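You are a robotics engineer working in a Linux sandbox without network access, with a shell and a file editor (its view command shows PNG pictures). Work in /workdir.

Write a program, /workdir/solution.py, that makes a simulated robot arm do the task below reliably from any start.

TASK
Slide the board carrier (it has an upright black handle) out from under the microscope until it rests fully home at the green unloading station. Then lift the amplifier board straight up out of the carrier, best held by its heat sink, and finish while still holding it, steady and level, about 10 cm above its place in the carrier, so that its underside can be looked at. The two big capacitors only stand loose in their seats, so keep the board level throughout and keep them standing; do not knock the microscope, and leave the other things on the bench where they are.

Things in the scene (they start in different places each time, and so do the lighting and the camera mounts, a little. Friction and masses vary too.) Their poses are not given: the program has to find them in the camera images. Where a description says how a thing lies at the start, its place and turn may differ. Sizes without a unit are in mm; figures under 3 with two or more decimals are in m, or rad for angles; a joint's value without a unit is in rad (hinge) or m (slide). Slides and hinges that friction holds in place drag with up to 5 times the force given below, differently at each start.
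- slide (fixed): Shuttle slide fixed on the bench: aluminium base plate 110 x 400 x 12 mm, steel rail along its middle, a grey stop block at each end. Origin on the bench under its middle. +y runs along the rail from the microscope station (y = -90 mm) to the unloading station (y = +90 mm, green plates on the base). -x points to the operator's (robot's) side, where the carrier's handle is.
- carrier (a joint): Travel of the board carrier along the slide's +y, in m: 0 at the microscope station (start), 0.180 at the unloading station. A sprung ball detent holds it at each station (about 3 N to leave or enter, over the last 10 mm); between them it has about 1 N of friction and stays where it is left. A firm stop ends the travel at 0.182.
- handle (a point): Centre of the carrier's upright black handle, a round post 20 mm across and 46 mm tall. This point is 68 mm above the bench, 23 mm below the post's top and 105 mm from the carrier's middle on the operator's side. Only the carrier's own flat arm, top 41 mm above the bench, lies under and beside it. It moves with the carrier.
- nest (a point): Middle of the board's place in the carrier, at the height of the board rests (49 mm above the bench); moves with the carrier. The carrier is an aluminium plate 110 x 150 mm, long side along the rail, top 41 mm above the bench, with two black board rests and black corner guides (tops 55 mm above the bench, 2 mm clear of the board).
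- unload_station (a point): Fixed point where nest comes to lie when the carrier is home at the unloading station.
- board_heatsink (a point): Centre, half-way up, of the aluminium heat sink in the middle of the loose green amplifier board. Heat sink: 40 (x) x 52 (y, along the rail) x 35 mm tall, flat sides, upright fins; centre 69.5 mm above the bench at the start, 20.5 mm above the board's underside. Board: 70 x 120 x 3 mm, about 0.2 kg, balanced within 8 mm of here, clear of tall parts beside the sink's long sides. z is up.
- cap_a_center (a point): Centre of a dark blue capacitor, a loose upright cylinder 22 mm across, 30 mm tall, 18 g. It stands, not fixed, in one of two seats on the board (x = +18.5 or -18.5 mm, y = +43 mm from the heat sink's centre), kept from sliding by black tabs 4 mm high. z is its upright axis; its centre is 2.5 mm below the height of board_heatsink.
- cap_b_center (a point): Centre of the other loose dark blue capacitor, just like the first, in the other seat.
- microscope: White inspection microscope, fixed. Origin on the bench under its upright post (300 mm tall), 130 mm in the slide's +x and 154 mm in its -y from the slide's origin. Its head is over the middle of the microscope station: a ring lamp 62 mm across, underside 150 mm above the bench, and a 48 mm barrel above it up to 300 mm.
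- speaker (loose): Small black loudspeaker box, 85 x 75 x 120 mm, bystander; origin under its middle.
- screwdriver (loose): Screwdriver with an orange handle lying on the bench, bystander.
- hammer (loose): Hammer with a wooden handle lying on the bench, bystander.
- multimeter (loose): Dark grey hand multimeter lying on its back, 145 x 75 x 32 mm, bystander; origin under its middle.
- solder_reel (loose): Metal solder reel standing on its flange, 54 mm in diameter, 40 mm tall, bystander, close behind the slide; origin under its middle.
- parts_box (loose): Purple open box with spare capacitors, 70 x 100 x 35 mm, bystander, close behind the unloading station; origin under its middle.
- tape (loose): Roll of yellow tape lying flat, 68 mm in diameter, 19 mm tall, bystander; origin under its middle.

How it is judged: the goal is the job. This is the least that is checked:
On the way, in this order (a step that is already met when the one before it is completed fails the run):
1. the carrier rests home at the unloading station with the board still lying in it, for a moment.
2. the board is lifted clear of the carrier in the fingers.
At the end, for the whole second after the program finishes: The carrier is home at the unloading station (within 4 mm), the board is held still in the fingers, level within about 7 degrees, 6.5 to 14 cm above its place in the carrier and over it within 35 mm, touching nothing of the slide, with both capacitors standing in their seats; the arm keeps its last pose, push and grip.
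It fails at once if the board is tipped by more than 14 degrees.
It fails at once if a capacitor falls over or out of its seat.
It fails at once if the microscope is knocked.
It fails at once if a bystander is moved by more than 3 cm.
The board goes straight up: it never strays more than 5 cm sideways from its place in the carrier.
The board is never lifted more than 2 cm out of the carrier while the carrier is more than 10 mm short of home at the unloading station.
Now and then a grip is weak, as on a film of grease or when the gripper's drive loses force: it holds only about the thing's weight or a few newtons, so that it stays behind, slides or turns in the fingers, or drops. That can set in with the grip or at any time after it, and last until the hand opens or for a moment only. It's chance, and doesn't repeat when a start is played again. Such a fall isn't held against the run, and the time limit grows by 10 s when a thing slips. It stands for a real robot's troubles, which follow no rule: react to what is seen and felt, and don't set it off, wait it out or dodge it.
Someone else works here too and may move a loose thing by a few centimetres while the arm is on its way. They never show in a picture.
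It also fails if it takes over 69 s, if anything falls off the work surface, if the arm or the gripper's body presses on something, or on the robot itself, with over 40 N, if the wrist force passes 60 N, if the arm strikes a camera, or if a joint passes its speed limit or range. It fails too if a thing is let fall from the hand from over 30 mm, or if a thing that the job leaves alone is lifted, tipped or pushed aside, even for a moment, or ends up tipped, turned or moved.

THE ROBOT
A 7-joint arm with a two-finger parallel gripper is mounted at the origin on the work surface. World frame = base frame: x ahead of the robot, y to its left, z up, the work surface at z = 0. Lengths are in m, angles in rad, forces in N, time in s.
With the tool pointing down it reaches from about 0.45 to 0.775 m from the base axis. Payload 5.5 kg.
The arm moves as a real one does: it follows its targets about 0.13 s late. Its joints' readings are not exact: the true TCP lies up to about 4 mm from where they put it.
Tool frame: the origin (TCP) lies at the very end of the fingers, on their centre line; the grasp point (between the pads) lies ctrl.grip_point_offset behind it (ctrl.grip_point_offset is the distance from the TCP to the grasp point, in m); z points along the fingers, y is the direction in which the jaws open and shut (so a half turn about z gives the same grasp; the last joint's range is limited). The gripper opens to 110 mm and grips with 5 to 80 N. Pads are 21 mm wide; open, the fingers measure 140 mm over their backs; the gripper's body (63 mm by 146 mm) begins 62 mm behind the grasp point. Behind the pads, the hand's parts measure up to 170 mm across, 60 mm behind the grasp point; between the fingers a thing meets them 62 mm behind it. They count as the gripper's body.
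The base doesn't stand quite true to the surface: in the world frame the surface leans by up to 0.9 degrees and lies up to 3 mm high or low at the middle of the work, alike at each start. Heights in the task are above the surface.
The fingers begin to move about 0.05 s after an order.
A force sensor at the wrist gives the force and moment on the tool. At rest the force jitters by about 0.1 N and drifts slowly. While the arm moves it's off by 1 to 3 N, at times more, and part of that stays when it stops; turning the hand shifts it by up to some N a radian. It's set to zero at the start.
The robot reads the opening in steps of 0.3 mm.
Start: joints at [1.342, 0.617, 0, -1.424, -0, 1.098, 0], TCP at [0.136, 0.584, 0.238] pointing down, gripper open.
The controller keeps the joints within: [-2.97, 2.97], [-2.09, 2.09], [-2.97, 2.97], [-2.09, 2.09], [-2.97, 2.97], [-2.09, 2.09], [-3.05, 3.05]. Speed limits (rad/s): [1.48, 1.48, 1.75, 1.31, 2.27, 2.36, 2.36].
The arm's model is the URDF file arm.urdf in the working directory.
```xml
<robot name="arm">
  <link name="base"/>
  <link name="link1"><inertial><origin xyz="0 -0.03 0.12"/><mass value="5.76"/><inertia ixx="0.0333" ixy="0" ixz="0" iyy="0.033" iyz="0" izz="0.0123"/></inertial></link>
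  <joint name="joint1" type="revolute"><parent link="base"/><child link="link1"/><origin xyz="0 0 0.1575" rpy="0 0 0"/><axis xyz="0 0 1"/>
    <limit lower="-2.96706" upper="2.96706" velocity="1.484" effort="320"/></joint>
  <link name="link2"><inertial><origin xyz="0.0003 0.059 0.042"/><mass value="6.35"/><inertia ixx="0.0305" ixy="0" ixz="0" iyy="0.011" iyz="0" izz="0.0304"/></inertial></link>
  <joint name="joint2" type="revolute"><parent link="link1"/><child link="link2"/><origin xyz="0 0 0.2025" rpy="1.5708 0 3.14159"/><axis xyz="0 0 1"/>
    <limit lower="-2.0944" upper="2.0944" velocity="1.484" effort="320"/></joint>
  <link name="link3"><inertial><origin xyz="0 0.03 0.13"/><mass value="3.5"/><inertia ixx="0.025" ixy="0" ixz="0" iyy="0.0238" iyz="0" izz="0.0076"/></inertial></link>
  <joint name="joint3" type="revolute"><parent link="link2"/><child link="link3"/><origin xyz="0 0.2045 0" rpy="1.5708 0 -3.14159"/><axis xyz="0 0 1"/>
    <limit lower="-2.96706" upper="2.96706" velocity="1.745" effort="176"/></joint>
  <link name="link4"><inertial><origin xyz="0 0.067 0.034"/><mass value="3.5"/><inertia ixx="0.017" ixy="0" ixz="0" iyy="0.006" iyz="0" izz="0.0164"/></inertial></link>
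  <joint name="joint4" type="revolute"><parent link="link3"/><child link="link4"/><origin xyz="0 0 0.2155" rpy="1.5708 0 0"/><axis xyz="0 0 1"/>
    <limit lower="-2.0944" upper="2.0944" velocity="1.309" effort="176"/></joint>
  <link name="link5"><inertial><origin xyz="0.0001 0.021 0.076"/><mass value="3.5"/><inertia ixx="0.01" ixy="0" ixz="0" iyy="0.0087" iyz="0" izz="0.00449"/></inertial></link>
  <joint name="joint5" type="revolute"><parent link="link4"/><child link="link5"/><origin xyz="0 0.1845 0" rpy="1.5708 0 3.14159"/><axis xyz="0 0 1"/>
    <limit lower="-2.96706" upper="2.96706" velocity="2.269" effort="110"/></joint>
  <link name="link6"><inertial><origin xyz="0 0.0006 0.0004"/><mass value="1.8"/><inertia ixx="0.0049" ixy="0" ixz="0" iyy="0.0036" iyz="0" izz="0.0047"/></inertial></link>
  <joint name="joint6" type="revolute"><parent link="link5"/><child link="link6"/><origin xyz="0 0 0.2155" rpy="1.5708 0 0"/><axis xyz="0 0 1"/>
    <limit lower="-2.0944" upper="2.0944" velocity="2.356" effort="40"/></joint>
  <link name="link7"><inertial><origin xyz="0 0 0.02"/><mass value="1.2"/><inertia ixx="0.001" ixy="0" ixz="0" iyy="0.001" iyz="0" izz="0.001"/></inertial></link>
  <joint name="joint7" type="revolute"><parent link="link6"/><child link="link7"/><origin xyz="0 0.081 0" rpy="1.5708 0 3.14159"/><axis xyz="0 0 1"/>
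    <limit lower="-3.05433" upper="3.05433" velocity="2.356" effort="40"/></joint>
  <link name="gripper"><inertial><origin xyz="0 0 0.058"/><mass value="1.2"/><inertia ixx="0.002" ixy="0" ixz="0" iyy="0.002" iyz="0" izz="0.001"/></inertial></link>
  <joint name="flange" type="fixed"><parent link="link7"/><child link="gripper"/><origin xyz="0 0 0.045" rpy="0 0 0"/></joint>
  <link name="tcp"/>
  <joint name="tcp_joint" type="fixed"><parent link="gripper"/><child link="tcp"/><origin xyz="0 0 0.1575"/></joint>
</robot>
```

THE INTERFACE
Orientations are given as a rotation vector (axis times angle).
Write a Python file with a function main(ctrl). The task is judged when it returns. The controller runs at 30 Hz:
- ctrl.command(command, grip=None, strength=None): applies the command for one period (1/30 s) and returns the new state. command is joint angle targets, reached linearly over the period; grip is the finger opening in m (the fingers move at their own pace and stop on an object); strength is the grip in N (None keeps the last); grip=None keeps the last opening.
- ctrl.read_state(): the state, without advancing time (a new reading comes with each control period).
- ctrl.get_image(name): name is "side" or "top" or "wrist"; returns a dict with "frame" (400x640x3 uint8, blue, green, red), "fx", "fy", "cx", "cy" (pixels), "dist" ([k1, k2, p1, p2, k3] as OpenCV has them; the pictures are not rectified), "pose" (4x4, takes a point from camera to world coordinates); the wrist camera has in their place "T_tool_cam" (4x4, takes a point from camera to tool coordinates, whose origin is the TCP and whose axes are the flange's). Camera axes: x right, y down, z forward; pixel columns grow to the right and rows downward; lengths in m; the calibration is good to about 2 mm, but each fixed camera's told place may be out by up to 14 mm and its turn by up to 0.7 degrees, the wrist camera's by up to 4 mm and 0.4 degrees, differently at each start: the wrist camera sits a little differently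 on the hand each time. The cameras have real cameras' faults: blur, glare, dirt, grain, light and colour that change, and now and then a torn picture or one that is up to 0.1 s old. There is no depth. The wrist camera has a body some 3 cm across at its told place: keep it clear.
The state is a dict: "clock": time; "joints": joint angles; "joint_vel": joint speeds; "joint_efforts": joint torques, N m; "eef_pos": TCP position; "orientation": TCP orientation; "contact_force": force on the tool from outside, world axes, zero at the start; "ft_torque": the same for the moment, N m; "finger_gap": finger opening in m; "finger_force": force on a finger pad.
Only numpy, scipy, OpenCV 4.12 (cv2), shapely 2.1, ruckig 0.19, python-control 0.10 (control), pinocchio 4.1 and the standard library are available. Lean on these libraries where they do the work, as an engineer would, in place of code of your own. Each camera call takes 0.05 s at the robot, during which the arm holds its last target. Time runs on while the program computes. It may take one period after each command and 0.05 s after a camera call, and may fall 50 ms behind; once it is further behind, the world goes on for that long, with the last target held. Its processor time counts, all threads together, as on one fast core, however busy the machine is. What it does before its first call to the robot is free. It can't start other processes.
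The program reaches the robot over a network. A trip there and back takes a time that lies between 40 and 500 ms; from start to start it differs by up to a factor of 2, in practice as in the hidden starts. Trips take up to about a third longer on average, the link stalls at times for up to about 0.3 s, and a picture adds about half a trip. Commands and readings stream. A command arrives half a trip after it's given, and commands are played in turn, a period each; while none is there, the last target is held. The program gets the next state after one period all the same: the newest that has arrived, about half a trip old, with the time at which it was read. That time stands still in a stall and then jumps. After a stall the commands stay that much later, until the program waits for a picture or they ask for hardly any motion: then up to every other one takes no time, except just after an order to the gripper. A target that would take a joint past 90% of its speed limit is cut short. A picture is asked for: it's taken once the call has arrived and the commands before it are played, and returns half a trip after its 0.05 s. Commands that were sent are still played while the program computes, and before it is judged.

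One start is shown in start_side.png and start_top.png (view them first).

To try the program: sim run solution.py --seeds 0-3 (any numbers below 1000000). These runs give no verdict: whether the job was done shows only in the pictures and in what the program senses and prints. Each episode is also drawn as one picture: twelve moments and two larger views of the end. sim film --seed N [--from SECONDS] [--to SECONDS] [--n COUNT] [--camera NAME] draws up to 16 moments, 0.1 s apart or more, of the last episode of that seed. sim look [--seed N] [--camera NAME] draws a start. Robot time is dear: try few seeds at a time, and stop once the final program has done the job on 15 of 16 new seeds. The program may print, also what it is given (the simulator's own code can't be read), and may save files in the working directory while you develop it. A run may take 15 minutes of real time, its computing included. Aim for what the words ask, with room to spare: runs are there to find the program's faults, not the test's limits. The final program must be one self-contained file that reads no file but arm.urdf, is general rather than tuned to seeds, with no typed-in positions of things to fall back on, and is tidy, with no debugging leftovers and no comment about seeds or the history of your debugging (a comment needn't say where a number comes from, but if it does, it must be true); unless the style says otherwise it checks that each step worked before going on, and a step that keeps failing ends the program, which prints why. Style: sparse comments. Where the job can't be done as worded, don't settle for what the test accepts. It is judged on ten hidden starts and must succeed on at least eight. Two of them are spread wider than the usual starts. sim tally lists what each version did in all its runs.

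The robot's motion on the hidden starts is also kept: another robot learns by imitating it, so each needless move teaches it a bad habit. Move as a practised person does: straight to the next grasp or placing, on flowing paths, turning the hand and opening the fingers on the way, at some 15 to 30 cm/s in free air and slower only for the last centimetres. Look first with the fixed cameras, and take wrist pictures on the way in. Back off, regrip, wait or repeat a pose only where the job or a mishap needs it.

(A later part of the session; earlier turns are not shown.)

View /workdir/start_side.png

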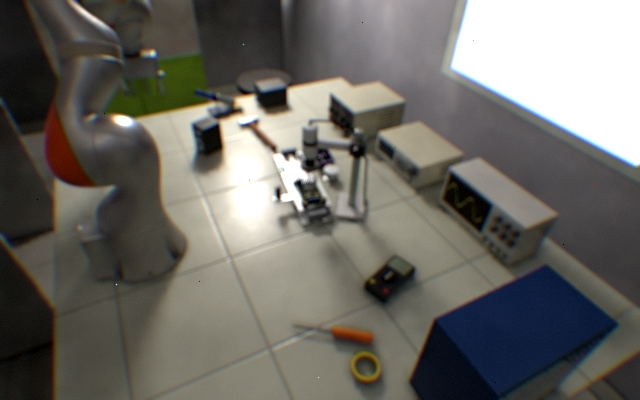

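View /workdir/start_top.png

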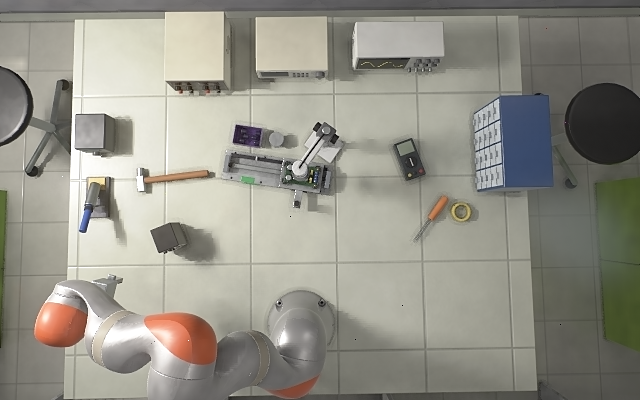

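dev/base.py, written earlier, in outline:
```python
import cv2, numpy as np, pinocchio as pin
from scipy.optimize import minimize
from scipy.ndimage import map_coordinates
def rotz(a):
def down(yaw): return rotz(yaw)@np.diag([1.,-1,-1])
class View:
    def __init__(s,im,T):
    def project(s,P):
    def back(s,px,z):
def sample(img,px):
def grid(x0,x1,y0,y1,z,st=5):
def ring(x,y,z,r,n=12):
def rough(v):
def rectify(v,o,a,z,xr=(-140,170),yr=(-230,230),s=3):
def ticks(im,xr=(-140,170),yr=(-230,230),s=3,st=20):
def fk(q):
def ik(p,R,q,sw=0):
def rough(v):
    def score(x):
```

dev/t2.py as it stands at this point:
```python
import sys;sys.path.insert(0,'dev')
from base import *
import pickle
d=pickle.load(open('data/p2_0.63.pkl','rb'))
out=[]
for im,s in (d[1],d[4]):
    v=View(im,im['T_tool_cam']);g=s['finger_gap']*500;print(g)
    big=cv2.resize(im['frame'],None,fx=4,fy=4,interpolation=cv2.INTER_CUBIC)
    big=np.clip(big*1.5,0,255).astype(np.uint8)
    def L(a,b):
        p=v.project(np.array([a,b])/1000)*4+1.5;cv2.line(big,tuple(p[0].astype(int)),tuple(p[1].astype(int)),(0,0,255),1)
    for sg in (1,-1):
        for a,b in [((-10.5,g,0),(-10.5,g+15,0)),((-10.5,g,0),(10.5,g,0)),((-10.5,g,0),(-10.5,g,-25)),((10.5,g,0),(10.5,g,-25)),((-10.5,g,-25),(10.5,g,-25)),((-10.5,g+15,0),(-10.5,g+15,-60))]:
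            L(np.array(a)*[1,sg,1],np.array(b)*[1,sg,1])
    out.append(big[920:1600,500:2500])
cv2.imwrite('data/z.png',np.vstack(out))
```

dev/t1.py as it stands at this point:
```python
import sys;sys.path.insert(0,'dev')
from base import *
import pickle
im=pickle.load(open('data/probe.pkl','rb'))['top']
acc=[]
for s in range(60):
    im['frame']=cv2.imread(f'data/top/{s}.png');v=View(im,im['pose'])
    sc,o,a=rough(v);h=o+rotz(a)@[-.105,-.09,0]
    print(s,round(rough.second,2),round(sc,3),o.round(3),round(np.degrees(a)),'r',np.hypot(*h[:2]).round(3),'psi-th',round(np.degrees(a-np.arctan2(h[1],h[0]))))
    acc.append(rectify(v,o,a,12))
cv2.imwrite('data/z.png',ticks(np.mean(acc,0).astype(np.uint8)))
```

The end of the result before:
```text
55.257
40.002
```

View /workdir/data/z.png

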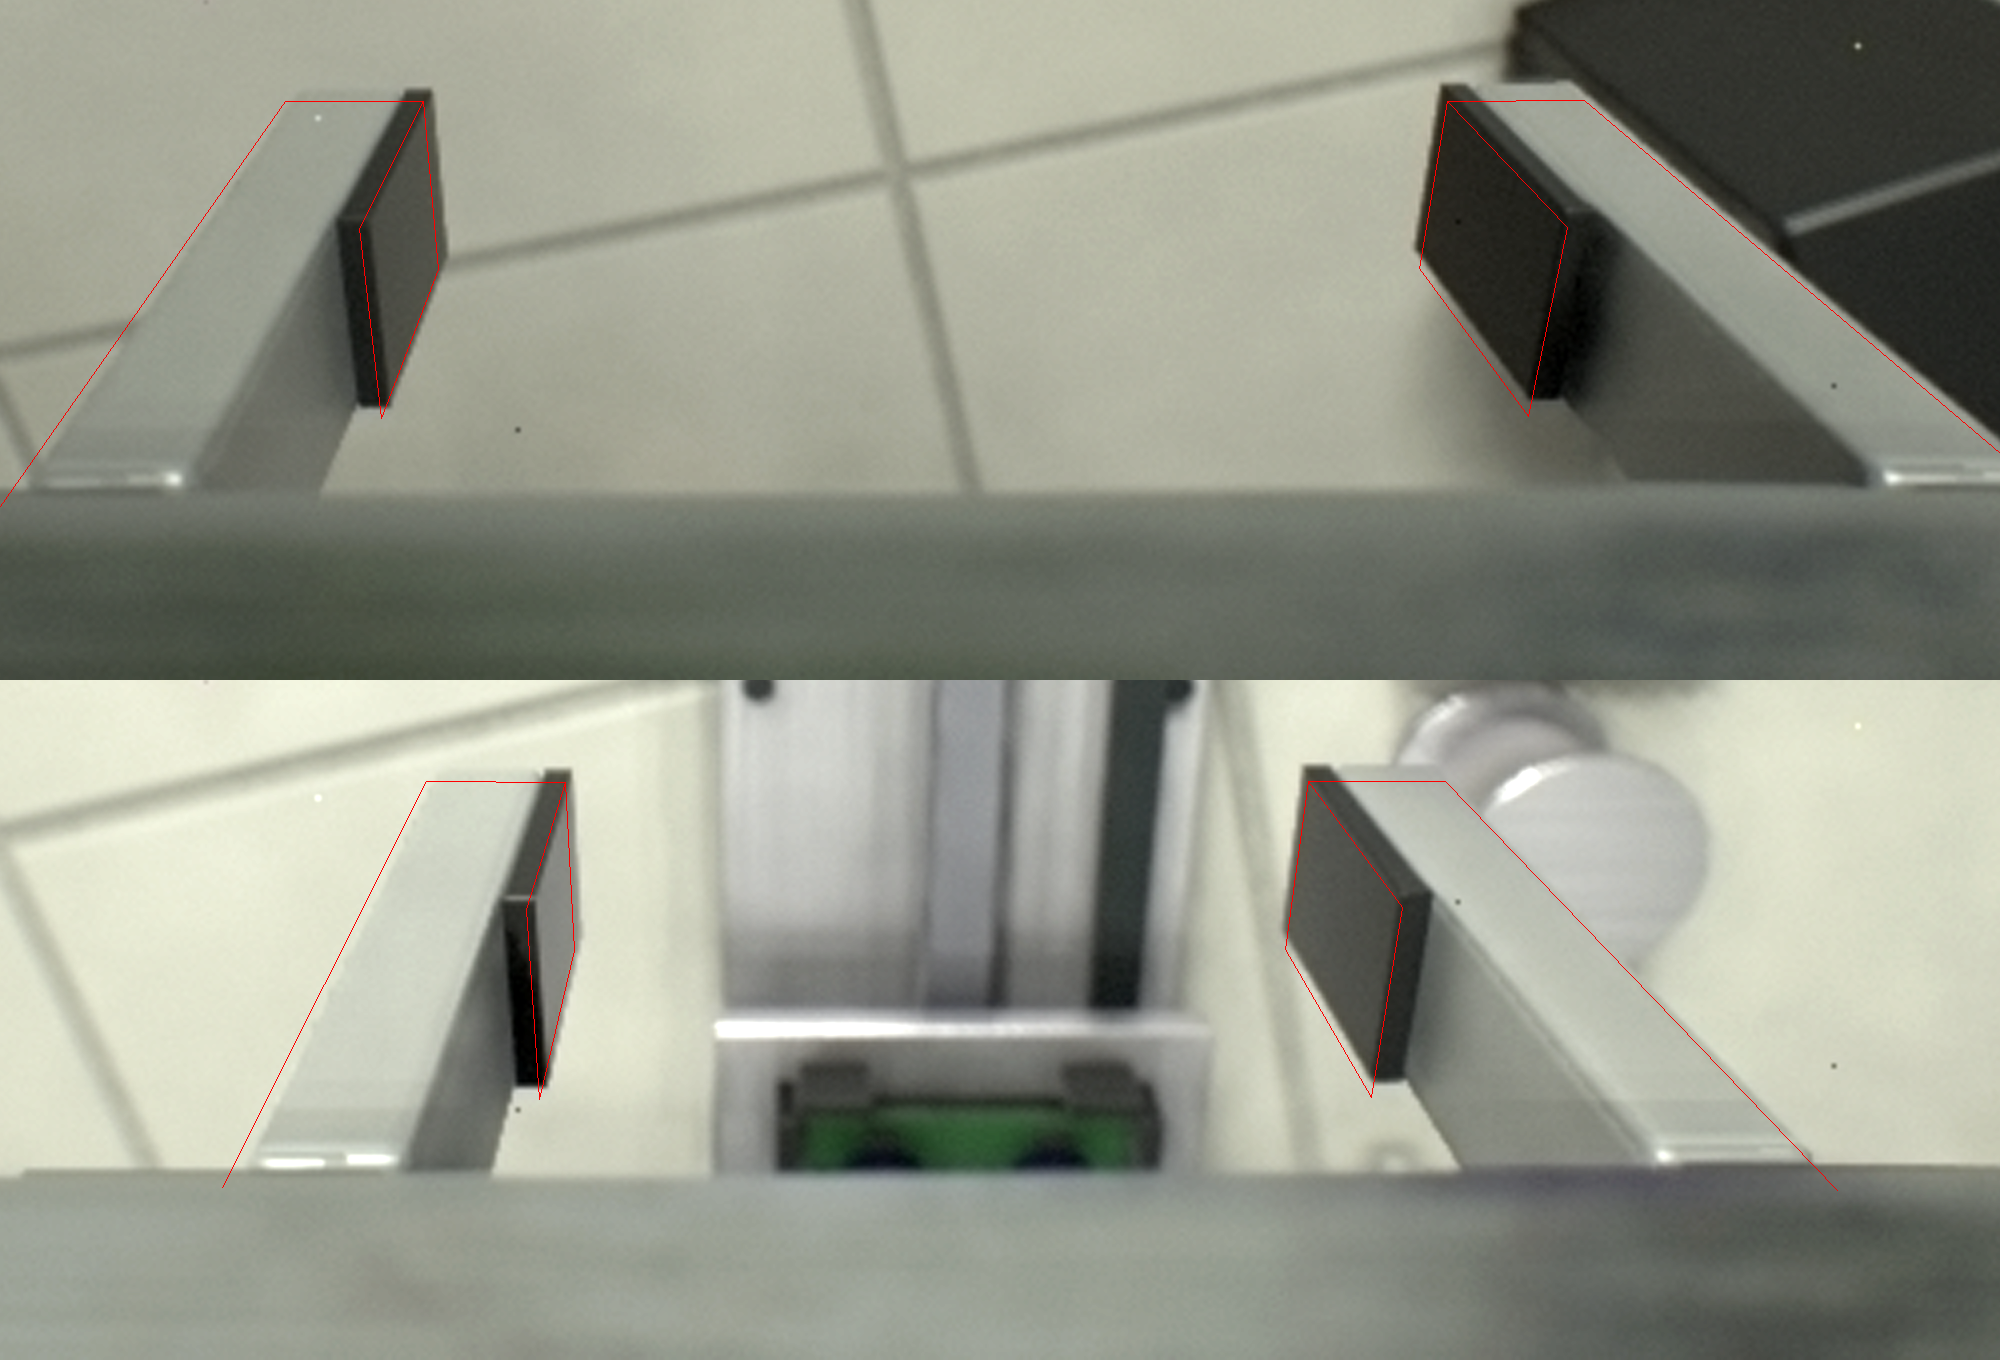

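```bash
cd /workdir; cat > dev/edge.py <<'E'
from base import *
from scipy.spatial.transform import Rotation
def pose(x):
    T=np.eye(4);T[:3,:3]=pin.exp3(np.array(x[3:6],float));T[:3,3]=x[:3];return T
def apply(T,P): return P@T[:3,:3].T+T[:3,3]
def line(a,b,inside=None,kind=0,step=3):
    a,b=np.array(a,float),np.array(b,float);L=np.linalg.norm(b-a);n=max(1,round(L/step))
    P=a+np.outer((np.arange(n)+.5)/n,b-a)
    return np.c_[P/1000,np.tile((b-a)/L,(n,1)),np.tile(inside,(n,1)),np.full(n,kind)]
DARK,ANY,GREEN=0,1,2
def look(img,px):
    sh=px.shape[:-1];px=px.reshape(-1,2).astype(np.float32);n=len(px);pad=-n%1024
    m=np.pad(px,((0,pad),(0,0))).reshape(-1,1024,2)
    r=cv2.remap(img,m,None,cv2.INTER_LINEAR,borderMode=cv2.BORDER_REPLICATE)
    return r.reshape(n+pad,-1)[:n].reshape(*sh,-1)
def gradients(bgr,sig):
    L=np.log(cv2.GaussianBlur(bgr.astype(np.float32),(0,0),sig)+8)
    lum=np.sqrt(cv2.GaussianBlur(cv2.cvtColor(bgr,cv2.COLOR_BGR2GRAY).astype(np.float32),(0,0),sig)+1)
    lum*=2/np.median(lum[::8,::8])
    gr=(L[...,0]+L[...,2])/2-L[...,1]
    return cv2.merge([cv2.Sobel(c,cv2.CV_32F,dx,1-dx,scale=sig/8*2.5) for c in (lum,gr) for dx in (1,0)])
def normals(proj,E,x):
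    p=proj(x,E[:,:3]);t=proj(x,E[:,:3]+1e-3*E[:,3:6])-p;i=proj(x,E[:,:3]+1e-3*E[:,6:9])-p
    t/=np.linalg.norm(t,axis=1,keepdims=True);n=t[:,::-1]*[1,-1]
    return p,n*np.where((n*i).sum(1)>0,-1,1)[:,None]
def response(G,px,n,kind):
    g=look(G,px);lum=(g[...,:2]*n).sum(-1);gr=(g[...,2:]*n).sum(-1)
    return np.where(kind==GREEN,gr,np.where(kind==ANY,np.abs(lum),lum))
def fit(bgr,proj,E,x0,sigma,span,visible=None,x=None):
    x=np.array(x0 if x is None else x,float);sigma=np.array(sigma);kind=E[:,9]
    def jac(x,p):return np.stack([(proj(x+d,E[:,:3])-p)/1e-5 for d in np.eye(len(x))*1e-5],-1)
    if span:
        G=gradients(bgr,1.8);p,n=normals(proj,E,x);J=jac(x,p);ax=list(span)
        D=np.stack(np.meshgrid(*[np.arange(-round(span[a][0]/span[a][1]),round(span[a][0]/span[a][1])+1)*span[a][1] for a in ax]),-1).reshape(-1,len(ax))
        r=response(G,p+np.einsum('nij,kj->kni',J[...,ax],D),n,kind)
        sc=(np.tanh(r/.25)*np.where(kind==ANY,.5,1)).mean(1);x[ax]+=D[sc.argmax()]
    G=gradients(bgr,1.)
    for w in (5,4,3,2,2,1.5):
        p,n=normals(proj,E,x);off=np.arange(-w-1,w+1.1,.5)
        r=response(G,p+off[:,None,None]*n,n,kind)
        pk=(r[1:-1]>=r[:-2])&(r[1:-1]>r[2:])
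        s=np.where(pk,r[1:-1]*np.exp(-.5*(off[1:-1,None]/w)**2),0);k=s.argmax(0)+1;i=np.arange(len(E))
        a,b,c=r[k-1,i],r[k,i],r[k+1,i];d=off[k]+.25*np.clip((a-c)/np.minimum(a-2*b+c,-1e-9),-1,1)
        vis=np.ones(len(E),bool) if visible is None else visible(x)
        vis&=(p>3).all(1)&(p<np.array(bgr.shape[1::-1])-4).all(1)
        wt=np.clip((s.max(0)-.02)/.12,0,1)*vis
        A=np.einsum('ni,nij->nj',n,jac(x,p))*sigma;e=d.copy();u0=(x-x0)/sigma
        for _ in range(4):
            W=wt/(1+(e/(.35*w))**2)**2*.5
            du=np.linalg.solve(A.T@(A*W[:,None])+np.eye(len(x)),A.T@(W*d)-u0);e=d-A@du
        x+=du*sigma
    ok=(wt>.2)&(np.abs(e)<1.2)
    return x,ok,vis,e
def finger_edges(gap,pl=25,pt=3,fo=14.5,fx=-10.5):
    g=gap*500;E=[]
    for s in (1,-1):
        for a,b,i,k,st in [((-10.5,g,0),(10.5,g,0),(0,0,-1),DARK,2),((10.5,g,0),(10.5,g,-pl),(-1,0,0),DARK,2),((10.5,g,-pl),(10.5,g+pt,-pl),(-1,0,0),DARK,.7),((-10.5,g,0),(-10.5,g+pt,0),(0,0,-1),DARK,.7),
          ((-10.5,g+pt,0),(-10.5,g+pt,-pl),(0,-1,0),DARK,2),((fx,g+4,0),(fx,g+13,0),(0,0,-1),ANY,1.5),((fx,g+fo,-2),(fx,g+fo,-40),(0,-1,0),ANY,4)]:
            m=np.array([1,s,1]);E.append(line(a*m,b*m,i*m,k,st))
    return np.vstack(E)
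def calib(im,gap,**k):
    v=View(im,np.eye(4));T0=np.array(im['T_tool_cam'])
    def mount(x):
        T=T0.copy();T[:3,3]+=x[:3];T[:3,:3]=pin.exp3(x[3:6])@T[:3,:3];return T
    def proj(x,P):
        v.T=mount(x);return v.project(P)
    E=finger_edges(gap,**k)
    x,ok,vis,e=fit(im['frame'],proj,E,np.zeros(6),[.0025]*3+[.004]*3,{0:(.006,.001),1:(.006,.001),2:(.004,.002)})
    return mount(x),x,ok,e,proj(x,E[:,:3])
E
cat > dev/t3.py <<'E'
import sys;sys.path.insert(0,'dev')
from edge import *
import pickle,time
np.set_printoptions(precision=2,suppress=True,linewidth=200)
for f in ('0.58','0.63'):
    d=pickle.load(open(f'data/p2_{f}.pkl','rb'))
    for im,s in d[1:]:
        t=time.time();T,x,ok,e,p=calib(im,s['finger_gap']);print(x*1000,ok.mean(),e[ok].std(),time.time()-t)
X=[];Es=[];out=[]
for s in range(24):
    im['frame']=cv2.imread(f'data/w0/{s}.png');T,x,ok,e,p=calib(im,.1104);print(s,x*1000,ok.mean().round(2));X.append(x);Es.append(np.where(ok,e,np.nan))
print(np.mean(X,0)*1000,np.std(X,0)*1000);print(np.nanmean(Es,0))
E
python3 dev/t3.py
```

```text
[-1.7  -2.19  1.33  1.66 -0.87  0.85] 0.9827586206896551 0.4687685656293715 0.13231205940246582
[-1.7  -2.19  0.88  1.04 -0.91  0.02] 0.7155172413793104 0.3966862993455237 0.0903315544128418
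[-1.87 -2.13  0.92  2.02 -0.94  1.02] 0.8103448275862069 0.35151504578106124 0.08942508697509766
[-1.7  -2.23  1.36  1.51 -0.95  0.9 ] 0.9224137931034483 0.3392384780482846 0.0846707820892334
[-1.78 -2.19  1.45  1.1  -1.07 -0.41] 0.8189655172413793 0.40348499255898357 0.07824230194091797
[ 0.81  0.6  -1.41  1.07  0.33  1.72] 0.7844827586206896 0.39499650382469936 0.07081794738769531
[ 0.73  0.51 -1.77  0.33  0.72 -0.2 ] 0.7155172413793104 0.5651578326525367 0.07350373268127441
[ 0.78  0.39 -1.38  0.39  0.54  0.63] 0.7931034482758621 0.5912745969213004 0.06941032409667969
[ 0.27  0.41 -2.24  0.97  0.62  1.21] 0.9310344827586207 0.47316953542031787 0.06799149513244629
[ 0.28  0.42 -2.04  0.98  0.62  0.96] 0.8793103448275862 0.4679426031258992 0.07265019416809082
0 [-1.84  1.46  1.77  0.93 -0.99  2.44] 0.75
1 [-1.64 -2.2   1.46  1.66 -0.88  0.81] 0.99
2 [-2.83  0.87  0.46 -1.02 -0.99 -1.05] 0.91
3 [ 0.42  0.41  2.47  1.11 -0.43  2.17] 0.92
4 [ 0.87  0.58 -1.32  1.21  0.35  1.92] 0.8
5 [ 2.36  1.12 -0.71 -1.75  0.8  -2.03] 0.95
6 [-0.14  1.43  3.43  0.56 -0.54  2.48] 0.9
7 [ 0.19 -0.6   1.86  2.18 -0.48  2.9 ] 0.9
8 [-0.94 -1.03  1.58 -0.35 -0.91 -1.06] 0.78
9 [ 0.    1.76  1.82 -1.15 -0.16 -0.04] 0.94
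10 [-2.31 -2.   -1.01  2.69 -0.71  1.95] 0.93
11 [-2.91  1.47 -0.04 -1.06 -0.8  -0.33] 0.86
12 [ 1.57 -0.    3.32  0.84 -0.51  1.24] 0.84
13 [ 0.16  2.15  2.63 -1.17 -0.22  0.9 ] 0.87
14 [-1.5   1.16  1.52  1.09 -0.76  2.55] 0.9
15 [ 0.68 -3.19  3.22  1.04 -0.71 -0.38] 0.91
16 [-1.68 -0.33  3.05  0.04 -1.47  0.28] 0.87
17 [ 2.38 -0.34  3.28 -1.19  0.18 -1.72] 0.9
18 [-2.18  0.72  3.42 -1.62 -1.31 -1.48] 0.89
19 [-0.98 -1.58  0.91 -0.02 -0.34 -1.85] 0.95
20 [ 0.39  0.4   2.38  0.78 -0.46  2.23] 0.94
21 [ 1.53  0.53  2.3  -0.62  0.16  0.21] 0.91
22 [-1.68  0.95 -0.46  0.32 -0.13  0.34] 0.84
23 [-0.65  0.62  4.03 -1.37 -1.   -0.85] 0.92
[-0.45  0.18  1.72  0.13 -0.51  0.48] [1.52 1.33 1.52 1.23 0.52 1.55]
[-0.28 -0.13 -0.07 -0.04 -0.04 -0.05 -0.02 -0.03 -0.05 -0.09 -0.24 -0.23 -0.26 -0.27 -0.25 -0.23 -0.23 -0.29 -0.26 -0.25 -0.45 -0.91  0.96  1.02  1.    0.99 -0.08 -0.21 -0.25 -0.43 -0.63 -0.52 -0.51
 -0.49 -0.5  -0.43 -0.45 -0.44 -0.45 -0.47 -0.49 -0.41 -0.11  0.15  0.15  0.11  0.12  0.15 -0.05  0.01 -0.01 -0.    0.05  0.    0.03  0.04  0.03  0.01  0.03  0.01 -0.   -0.   -0.02 -0.03  0.03 -0.01
 -0.04 -0.03 -0.35 -0.32 -0.31 -0.33 -0.34 -0.36 -0.35 -0.37 -0.31 -0.37 -0.33 -0.37  0.53  0.4   0.42  0.39 -0.3  -0.34 -0.25 -0.53 -0.67 -0.61 -0.62 -0.61 -0.61 -0.67 -0.64 -0.65 -0.67 -0.69 -0.71
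 -0.59  0.1   0.25  0.35  0.28  0.34  0.41  0.16  0.19  0.2   0.18  0.13  0.18  0.    0.13 -0.   -0.04]
```

```bash
cd /workdir; python3 - <<'E'
s=open('dev/edge.py').read()
a=s.index('def gradients');b=s.index('def normals')
s=s[:a]+'''def gradients(bgr,sig):
    f=cv2.GaussianBlur(bgr.astype(np.float32),(0,0),sig)
    b,g,r=cv2.split(f);lum=(b+g+r)/3
    level=cv2.blur(lum,(25,25))+8
    level=np.sqrt(level*np.median(level[::8,::8]))
    return cv2.merge([cv2.Sobel(c,cv2.CV_32F,dx,1-dx,scale=sig/8*2.5)/level for c in (lum,(b+r)/2-g) for dx in (1,0)])
'''+s[b:]
open('dev/edge.py','w').write(s)
E
python3 dev/t3.py | tail -42
```

```text
[-1.66 -2.2   1.11  1.95 -0.81  1.5 ] 0.9396551724137931 0.27064633644139613 0.1082468032836914
[-1.66 -2.18  0.89  1.37 -1.01  0.22] 0.7241379310344828 0.38404474771341607 0.08538460731506348
[-1.77 -2.16  0.82  1.58 -0.95  0.47] 0.8448275862068966 0.371503291253115 0.08311295509338379
[-1.63 -2.23  1.15  1.25 -1.04  0.49] 0.896551724137931 0.2704903824654824 0.0838932991027832
[-1.68 -2.23  1.22  1.49 -1.19  0.51] 0.8793103448275862 0.443800423847685 0.08403468132019043
[ 0.58  0.47 -2.32  1.96  0.27  3.08] 0.896551724137931 0.3752227822083735 0.08289170265197754
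[ 0.56  0.51 -2.26  0.89  0.63  0.81] 0.7241379310344828 0.4388930334173279 0.08867502212524414
[ 0.69  0.36 -1.85  0.93  0.44  1.18] 0.8362068965517241 0.5480617643518317 0.08715939521789551
[ 0.4   0.33 -2.41  1.01  0.56  2.14] 0.896551724137931 0.3196035768094133 0.0872201919555664
[ 0.37  0.34 -2.33  1.06  0.61  1.96] 0.8620689655172413 0.33777471091839556 0.08726239204406738
0 [-1.96  1.45  1.64  1.28 -1.1   3.14] 0.8
1 [-1.59 -2.23  1.25  1.88 -0.82  1.45] 0.94
2 [-2.85  0.8   0.25 -1.49 -1.1  -1.3 ] 0.91
3 [ 0.27  0.35  2.23  0.84 -0.5   2.07] 0.91
4 [ 0.67  0.46 -2.17  1.99  0.27  3.11] 0.9
5 [ 2.39  1.15 -1.03 -1.82  1.33 -2.  ] 0.92
6 [-0.03  1.43  3.35  0.85 -0.68  2.94] 0.91
7 [ 0.11 -0.68  1.66  1.69 -0.73  2.58] 0.92
8 [-0.9  -1.07  1.51 -0.88 -0.93 -1.49] 0.78
9 [ 0.    1.77  1.66 -0.96 -0.09  0.35] 0.93
10 [-2.34 -2.01 -1.24  2.74 -0.91  2.14] 0.91
11 [-2.99  1.42 -0.19 -1.45 -0.85 -0.58] 0.91
12 [ 1.37 -0.07  2.99  0.25 -0.46  0.43] 0.93
13 [ 0.08  2.14  2.41 -1.48 -0.38  0.35] 0.87
14 [-1.62  1.13  1.34  0.49 -0.83  1.73] 0.91
15 [ 0.67 -3.16  3.02  1.48 -0.83  0.2 ] 0.92
16 [-1.75 -0.36  2.92 -0.26 -1.73 -0.09] 0.93
17 [ 2.37 -0.42  3.03 -1.78  0.02 -2.04] 0.91
18 [-2.16  0.75  3.24 -1.54 -1.25 -1.42] 0.89
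19 [-1.07 -1.63  0.66 -0.62 -0.24 -2.5 ] 0.92
20 [ 0.25  0.41  2.09  0.8  -0.7   2.04] 0.94
21 [ 1.46  0.46  2.02 -1.22  0.11 -0.32] 0.91
22 [-1.51  0.93 -0.61  1.04 -0.22  1.85] 0.86
23 [-0.64  0.61  3.86 -1.62 -1.45 -1.3 ] 0.92
[-0.49  0.15  1.5   0.01 -0.59  0.47] [1.51 1.33 1.58 1.4  0.62 1.76]
[-0.15 -0.08 -0.05 -0.01 -0.01 -0.03  0.01 -0.02 -0.02 -0.06 -0.14 -0.12 -0.13 -0.14 -0.15 -0.15 -0.13 -0.16 -0.15 -0.13 -0.25 -0.51   nan   nan   nan   nan -0.08 -0.13 -0.18 -0.38 -0.4  -0.28 -0.26
 -0.23 -0.28 -0.17 -0.22 -0.18 -0.22 -0.19 -0.24 -0.18 -0.26  0.01  0.05 -0.01  0.07  0.04  0.02  0.09  0.06  0.07  0.13  0.08  0.11  0.1   0.08  0.07  0.06 -0.01 -0.01 -0.01 -0.04 -0.    0.   -0.01
  0.03 -0.1  -0.29 -0.25 -0.26 -0.24 -0.21 -0.26 -0.24 -0.24 -0.26 -0.23 -0.23 -0.24  0.96   nan   nan   nan -0.27 -0.28 -0.23 -0.45 -0.62 -0.36 -0.41 -0.39 -0.44 -0.44 -0.43 -0.5  -0.52 -0.5  -0.5
 -0.38  0.06  0.09  0.14  0.13  0.18  0.2   0.26  0.22  0.24  0.27  0.2   0.24  0.14  0.13  0.13  0.04]
/workdir/dev/t3.py:12: RuntimeWarning: Mean of empty slice
  print(np.mean(X,0)*1000,np.std(X,0)*1000);print(np.nanmean(Es,0))
```

```bash
cd /workdir; python3 - <<'E'
s=open('dev/edge.py').read()
a=s.index('def finger_edges');b=s.index('def calib')
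s=s[:a]+'''def finger_edges(gap,geo=(10.5,0,-24,3,14.5,10.5,0)):
    g=gap*500;E=[];w,z0,z1,pt,fo,fw,fz=geo
    for s in (1,-1):
        for a,b,i,k,n in [((-w,g,z0),(w,g,z0),(0,0,-1),DARK,10),((w,g,z0),(w,g,z1),(-1,0,0),DARK,10),((w,g+.5,z1),(w,g+2.5,z1),(-1,0,0),DARK,4),((-w,g+.5,z0),(-w,g+2.5,z0),(0,0,-1),DARK,4),
          ((-w,g+pt,z0-1),(-w,g+pt,z1+1),(0,-1,0),DARK,10),((-fw,g+4,fz),(-fw,g+13,fz),(0,0,-1),ANY,6),((-fw,g+fo,-2),(-fw,g+fo,-40),(0,-1,0),ANY,10)]:
            m=np.array([1,s,1]);E.append(line(a*m,b*m,i*m,k,np.linalg.norm(np.subtract(a,b))/n))
    return np.vstack(E)
'''+s[b:]
open('dev/edge.py','w').write(s)
E
cat > dev/t4.py <<'E'
import sys;sys.path.insert(0,'dev')
from edge import *
from scipy.optimize import least_squares
import pickle,time
np.set_printoptions(precision=2,suppress=True,linewidth=200)
obs=[]
def add(im,gap):
    T,x,ok,e,p=calib(im,gap);v=View(im,T);p,n=normals(lambda x,P:v.project(P),finger_edges(gap),x)
    obs.append((gap,p+n*e[:,None],n,ok,x))
for f in ('0.58','0.63'):
    d=pickle.load(open(f'data/p2_{f}.pkl','rb'))
    for im,s in d[2::2]:add(im,s['finger_gap'])
for s in range(24):
    im['frame']=cv2.imread(f'data/w0/{s}.png');add(im,.1102)
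T0=np.array(im['T_tool_cam']);g0=np.array((10.5,0,-24,3,14.5,10.5,0))
def res(z):
    r=[(z[:7]-g0)/3];v=View(im,T0)
    for k,(gap,p,n,ok,_) in enumerate(obs):
        x=z[7+6*k:13+6*k];T=T0.copy();T[:3,3]+=x[:3]/1000;T[:3,:3]=pin.exp3(x[3:]/1000)@T[:3,:3];v.T=T
        r+=[((v.project(finger_edges(gap,z[:7])[:,:3])-p)*n).sum(1)*ok/.6,x/[2,2,2,3,3,3]]
    return np.concatenate(r)
r=least_squares(res,np.r_[g0,np.concatenate([o[4]*1000 for o in obs])],max_nfev=4)
print(r.x[:7]);X=r.x[7:].reshape(-1,6);print(X.mean(0),X.std(0),np.linalg.norm(X[:,:3],axis=1),r.fun.std())
E
python3 dev/t4.py
```

```text
[ 10.35  -1.34 -25.09   2.91  14.31  10.7   -1.75]
[-0.41 -0.16  0.12 -0.24 -0.04  1.06] [1.46 1.39 1.83 2.19 1.33 2.34] [2.56 3.07 3.69 3.66 2.51 2.96 2.85 1.33 3.61 3.34 2.78 1.1  1.38 1.66 3.85 3.42 2.51 2.29 1.85 4.   2.46 3.23 3.18 2.2  1.18 1.77 2.36 2.9 ] 0.3621999786864011
```

```bash
cd /workdir; sed -i 's/geo=(10.5,0,-24,3,14.5,10.5,0)/geo=(10.35,-1,-24.8,2.9,14.3,10.7,-1.4)/' dev/edge.py; cat > dev/t5.py <<'E'
import sys;sys.path.insert(0,'dev')
from edge import *
import pickle,time
np.set_printoptions(precision=2,suppress=True,linewidth=200)
def circle(x,y,z,r,kind=DARK,n=10,a0=0,a1=360):
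    a=np.radians(a0+(np.arange(n)+.5)/n*(a1-a0));c,s,o=np.cos(a),np.sin(a),0*a
    return np.c_[(x+r*c)/1000,(y+r*s)/1000,o+z/1000,-s,c,o,-c,-s,o,o+kind]
def rect(x0,x1,y0,y1,z,kind,step=4):
    return np.vstack([line((x0,y0,z),(x0,y1,z),(1,0,0),kind,step),line((x1,y0,z),(x1,y1,z),(-1,0,0),kind,step),line((x0,y0,z),(x1,y0,z),(0,1,0),kind,step),line((x0,y1,z),(x1,y1,z),(0,-1,0),kind,step)])
if __name__=='__main__':
  E=np.vstack([rect(-52,-34,78,128,12.5,GREEN),circle(-46,165,14,4),circle(-46,55,14,4),line((-55,0,12),(-55,200,12),(1,0,0),ANY,8),line((55,0,12),(55,200,12),(1,0,0),ANY,8),line((-55,200,12),(55,200,12),(0,1,0),ANY,8)])
  d=pickle.load(open(f'data/p2_0.63.pkl','rb'));_,_,o,a=d[0];M=calib(d[1][0],d[1][1]['finger_gap'])[0]
  out=[]
  for im,s in (d[2],d[4]):
    S=np.eye(4);S[:3,:3]=rotz(a);S[:3,3]=o
    v=View(im,np.linalg.inv(S)@fk(s['joints'])@M)
    x,ok,vis,e=fit(im['frame'],lambda x,P:v.project(apply(pose(x),P)),E,np.zeros(6),[.02,.02,.003,.005,.005,.03],{0:(.04,.002),1:(.04,.002)})
    print(x*1000,ok.mean());v.T=np.linalg.inv(pose(x))@v.T;print(v.T[:3,3])
    k=dict(xr=(-125,70),yr=(-200,220),s=4.5)
    out.append(ticks(np.clip(rectify(v,np.zeros(3),0,12,**k)*1.4,0,255).astype(np.uint8),st=10,**k))
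  cv2.imwrite('data/z.png',np.vstack(out))
E
python3 dev/t5.py
```

View /workdir/data/z.png

```text
[15.32 -0.19  1.94  1.61 -0.91 -0.21] 0.5344827586206896
[-0.2  -0.    0.31]
[14.71 -1.49  0.56  0.04  0.02  0.17] 0.6896551724137931
[-0.04  0.18  0.31]
```

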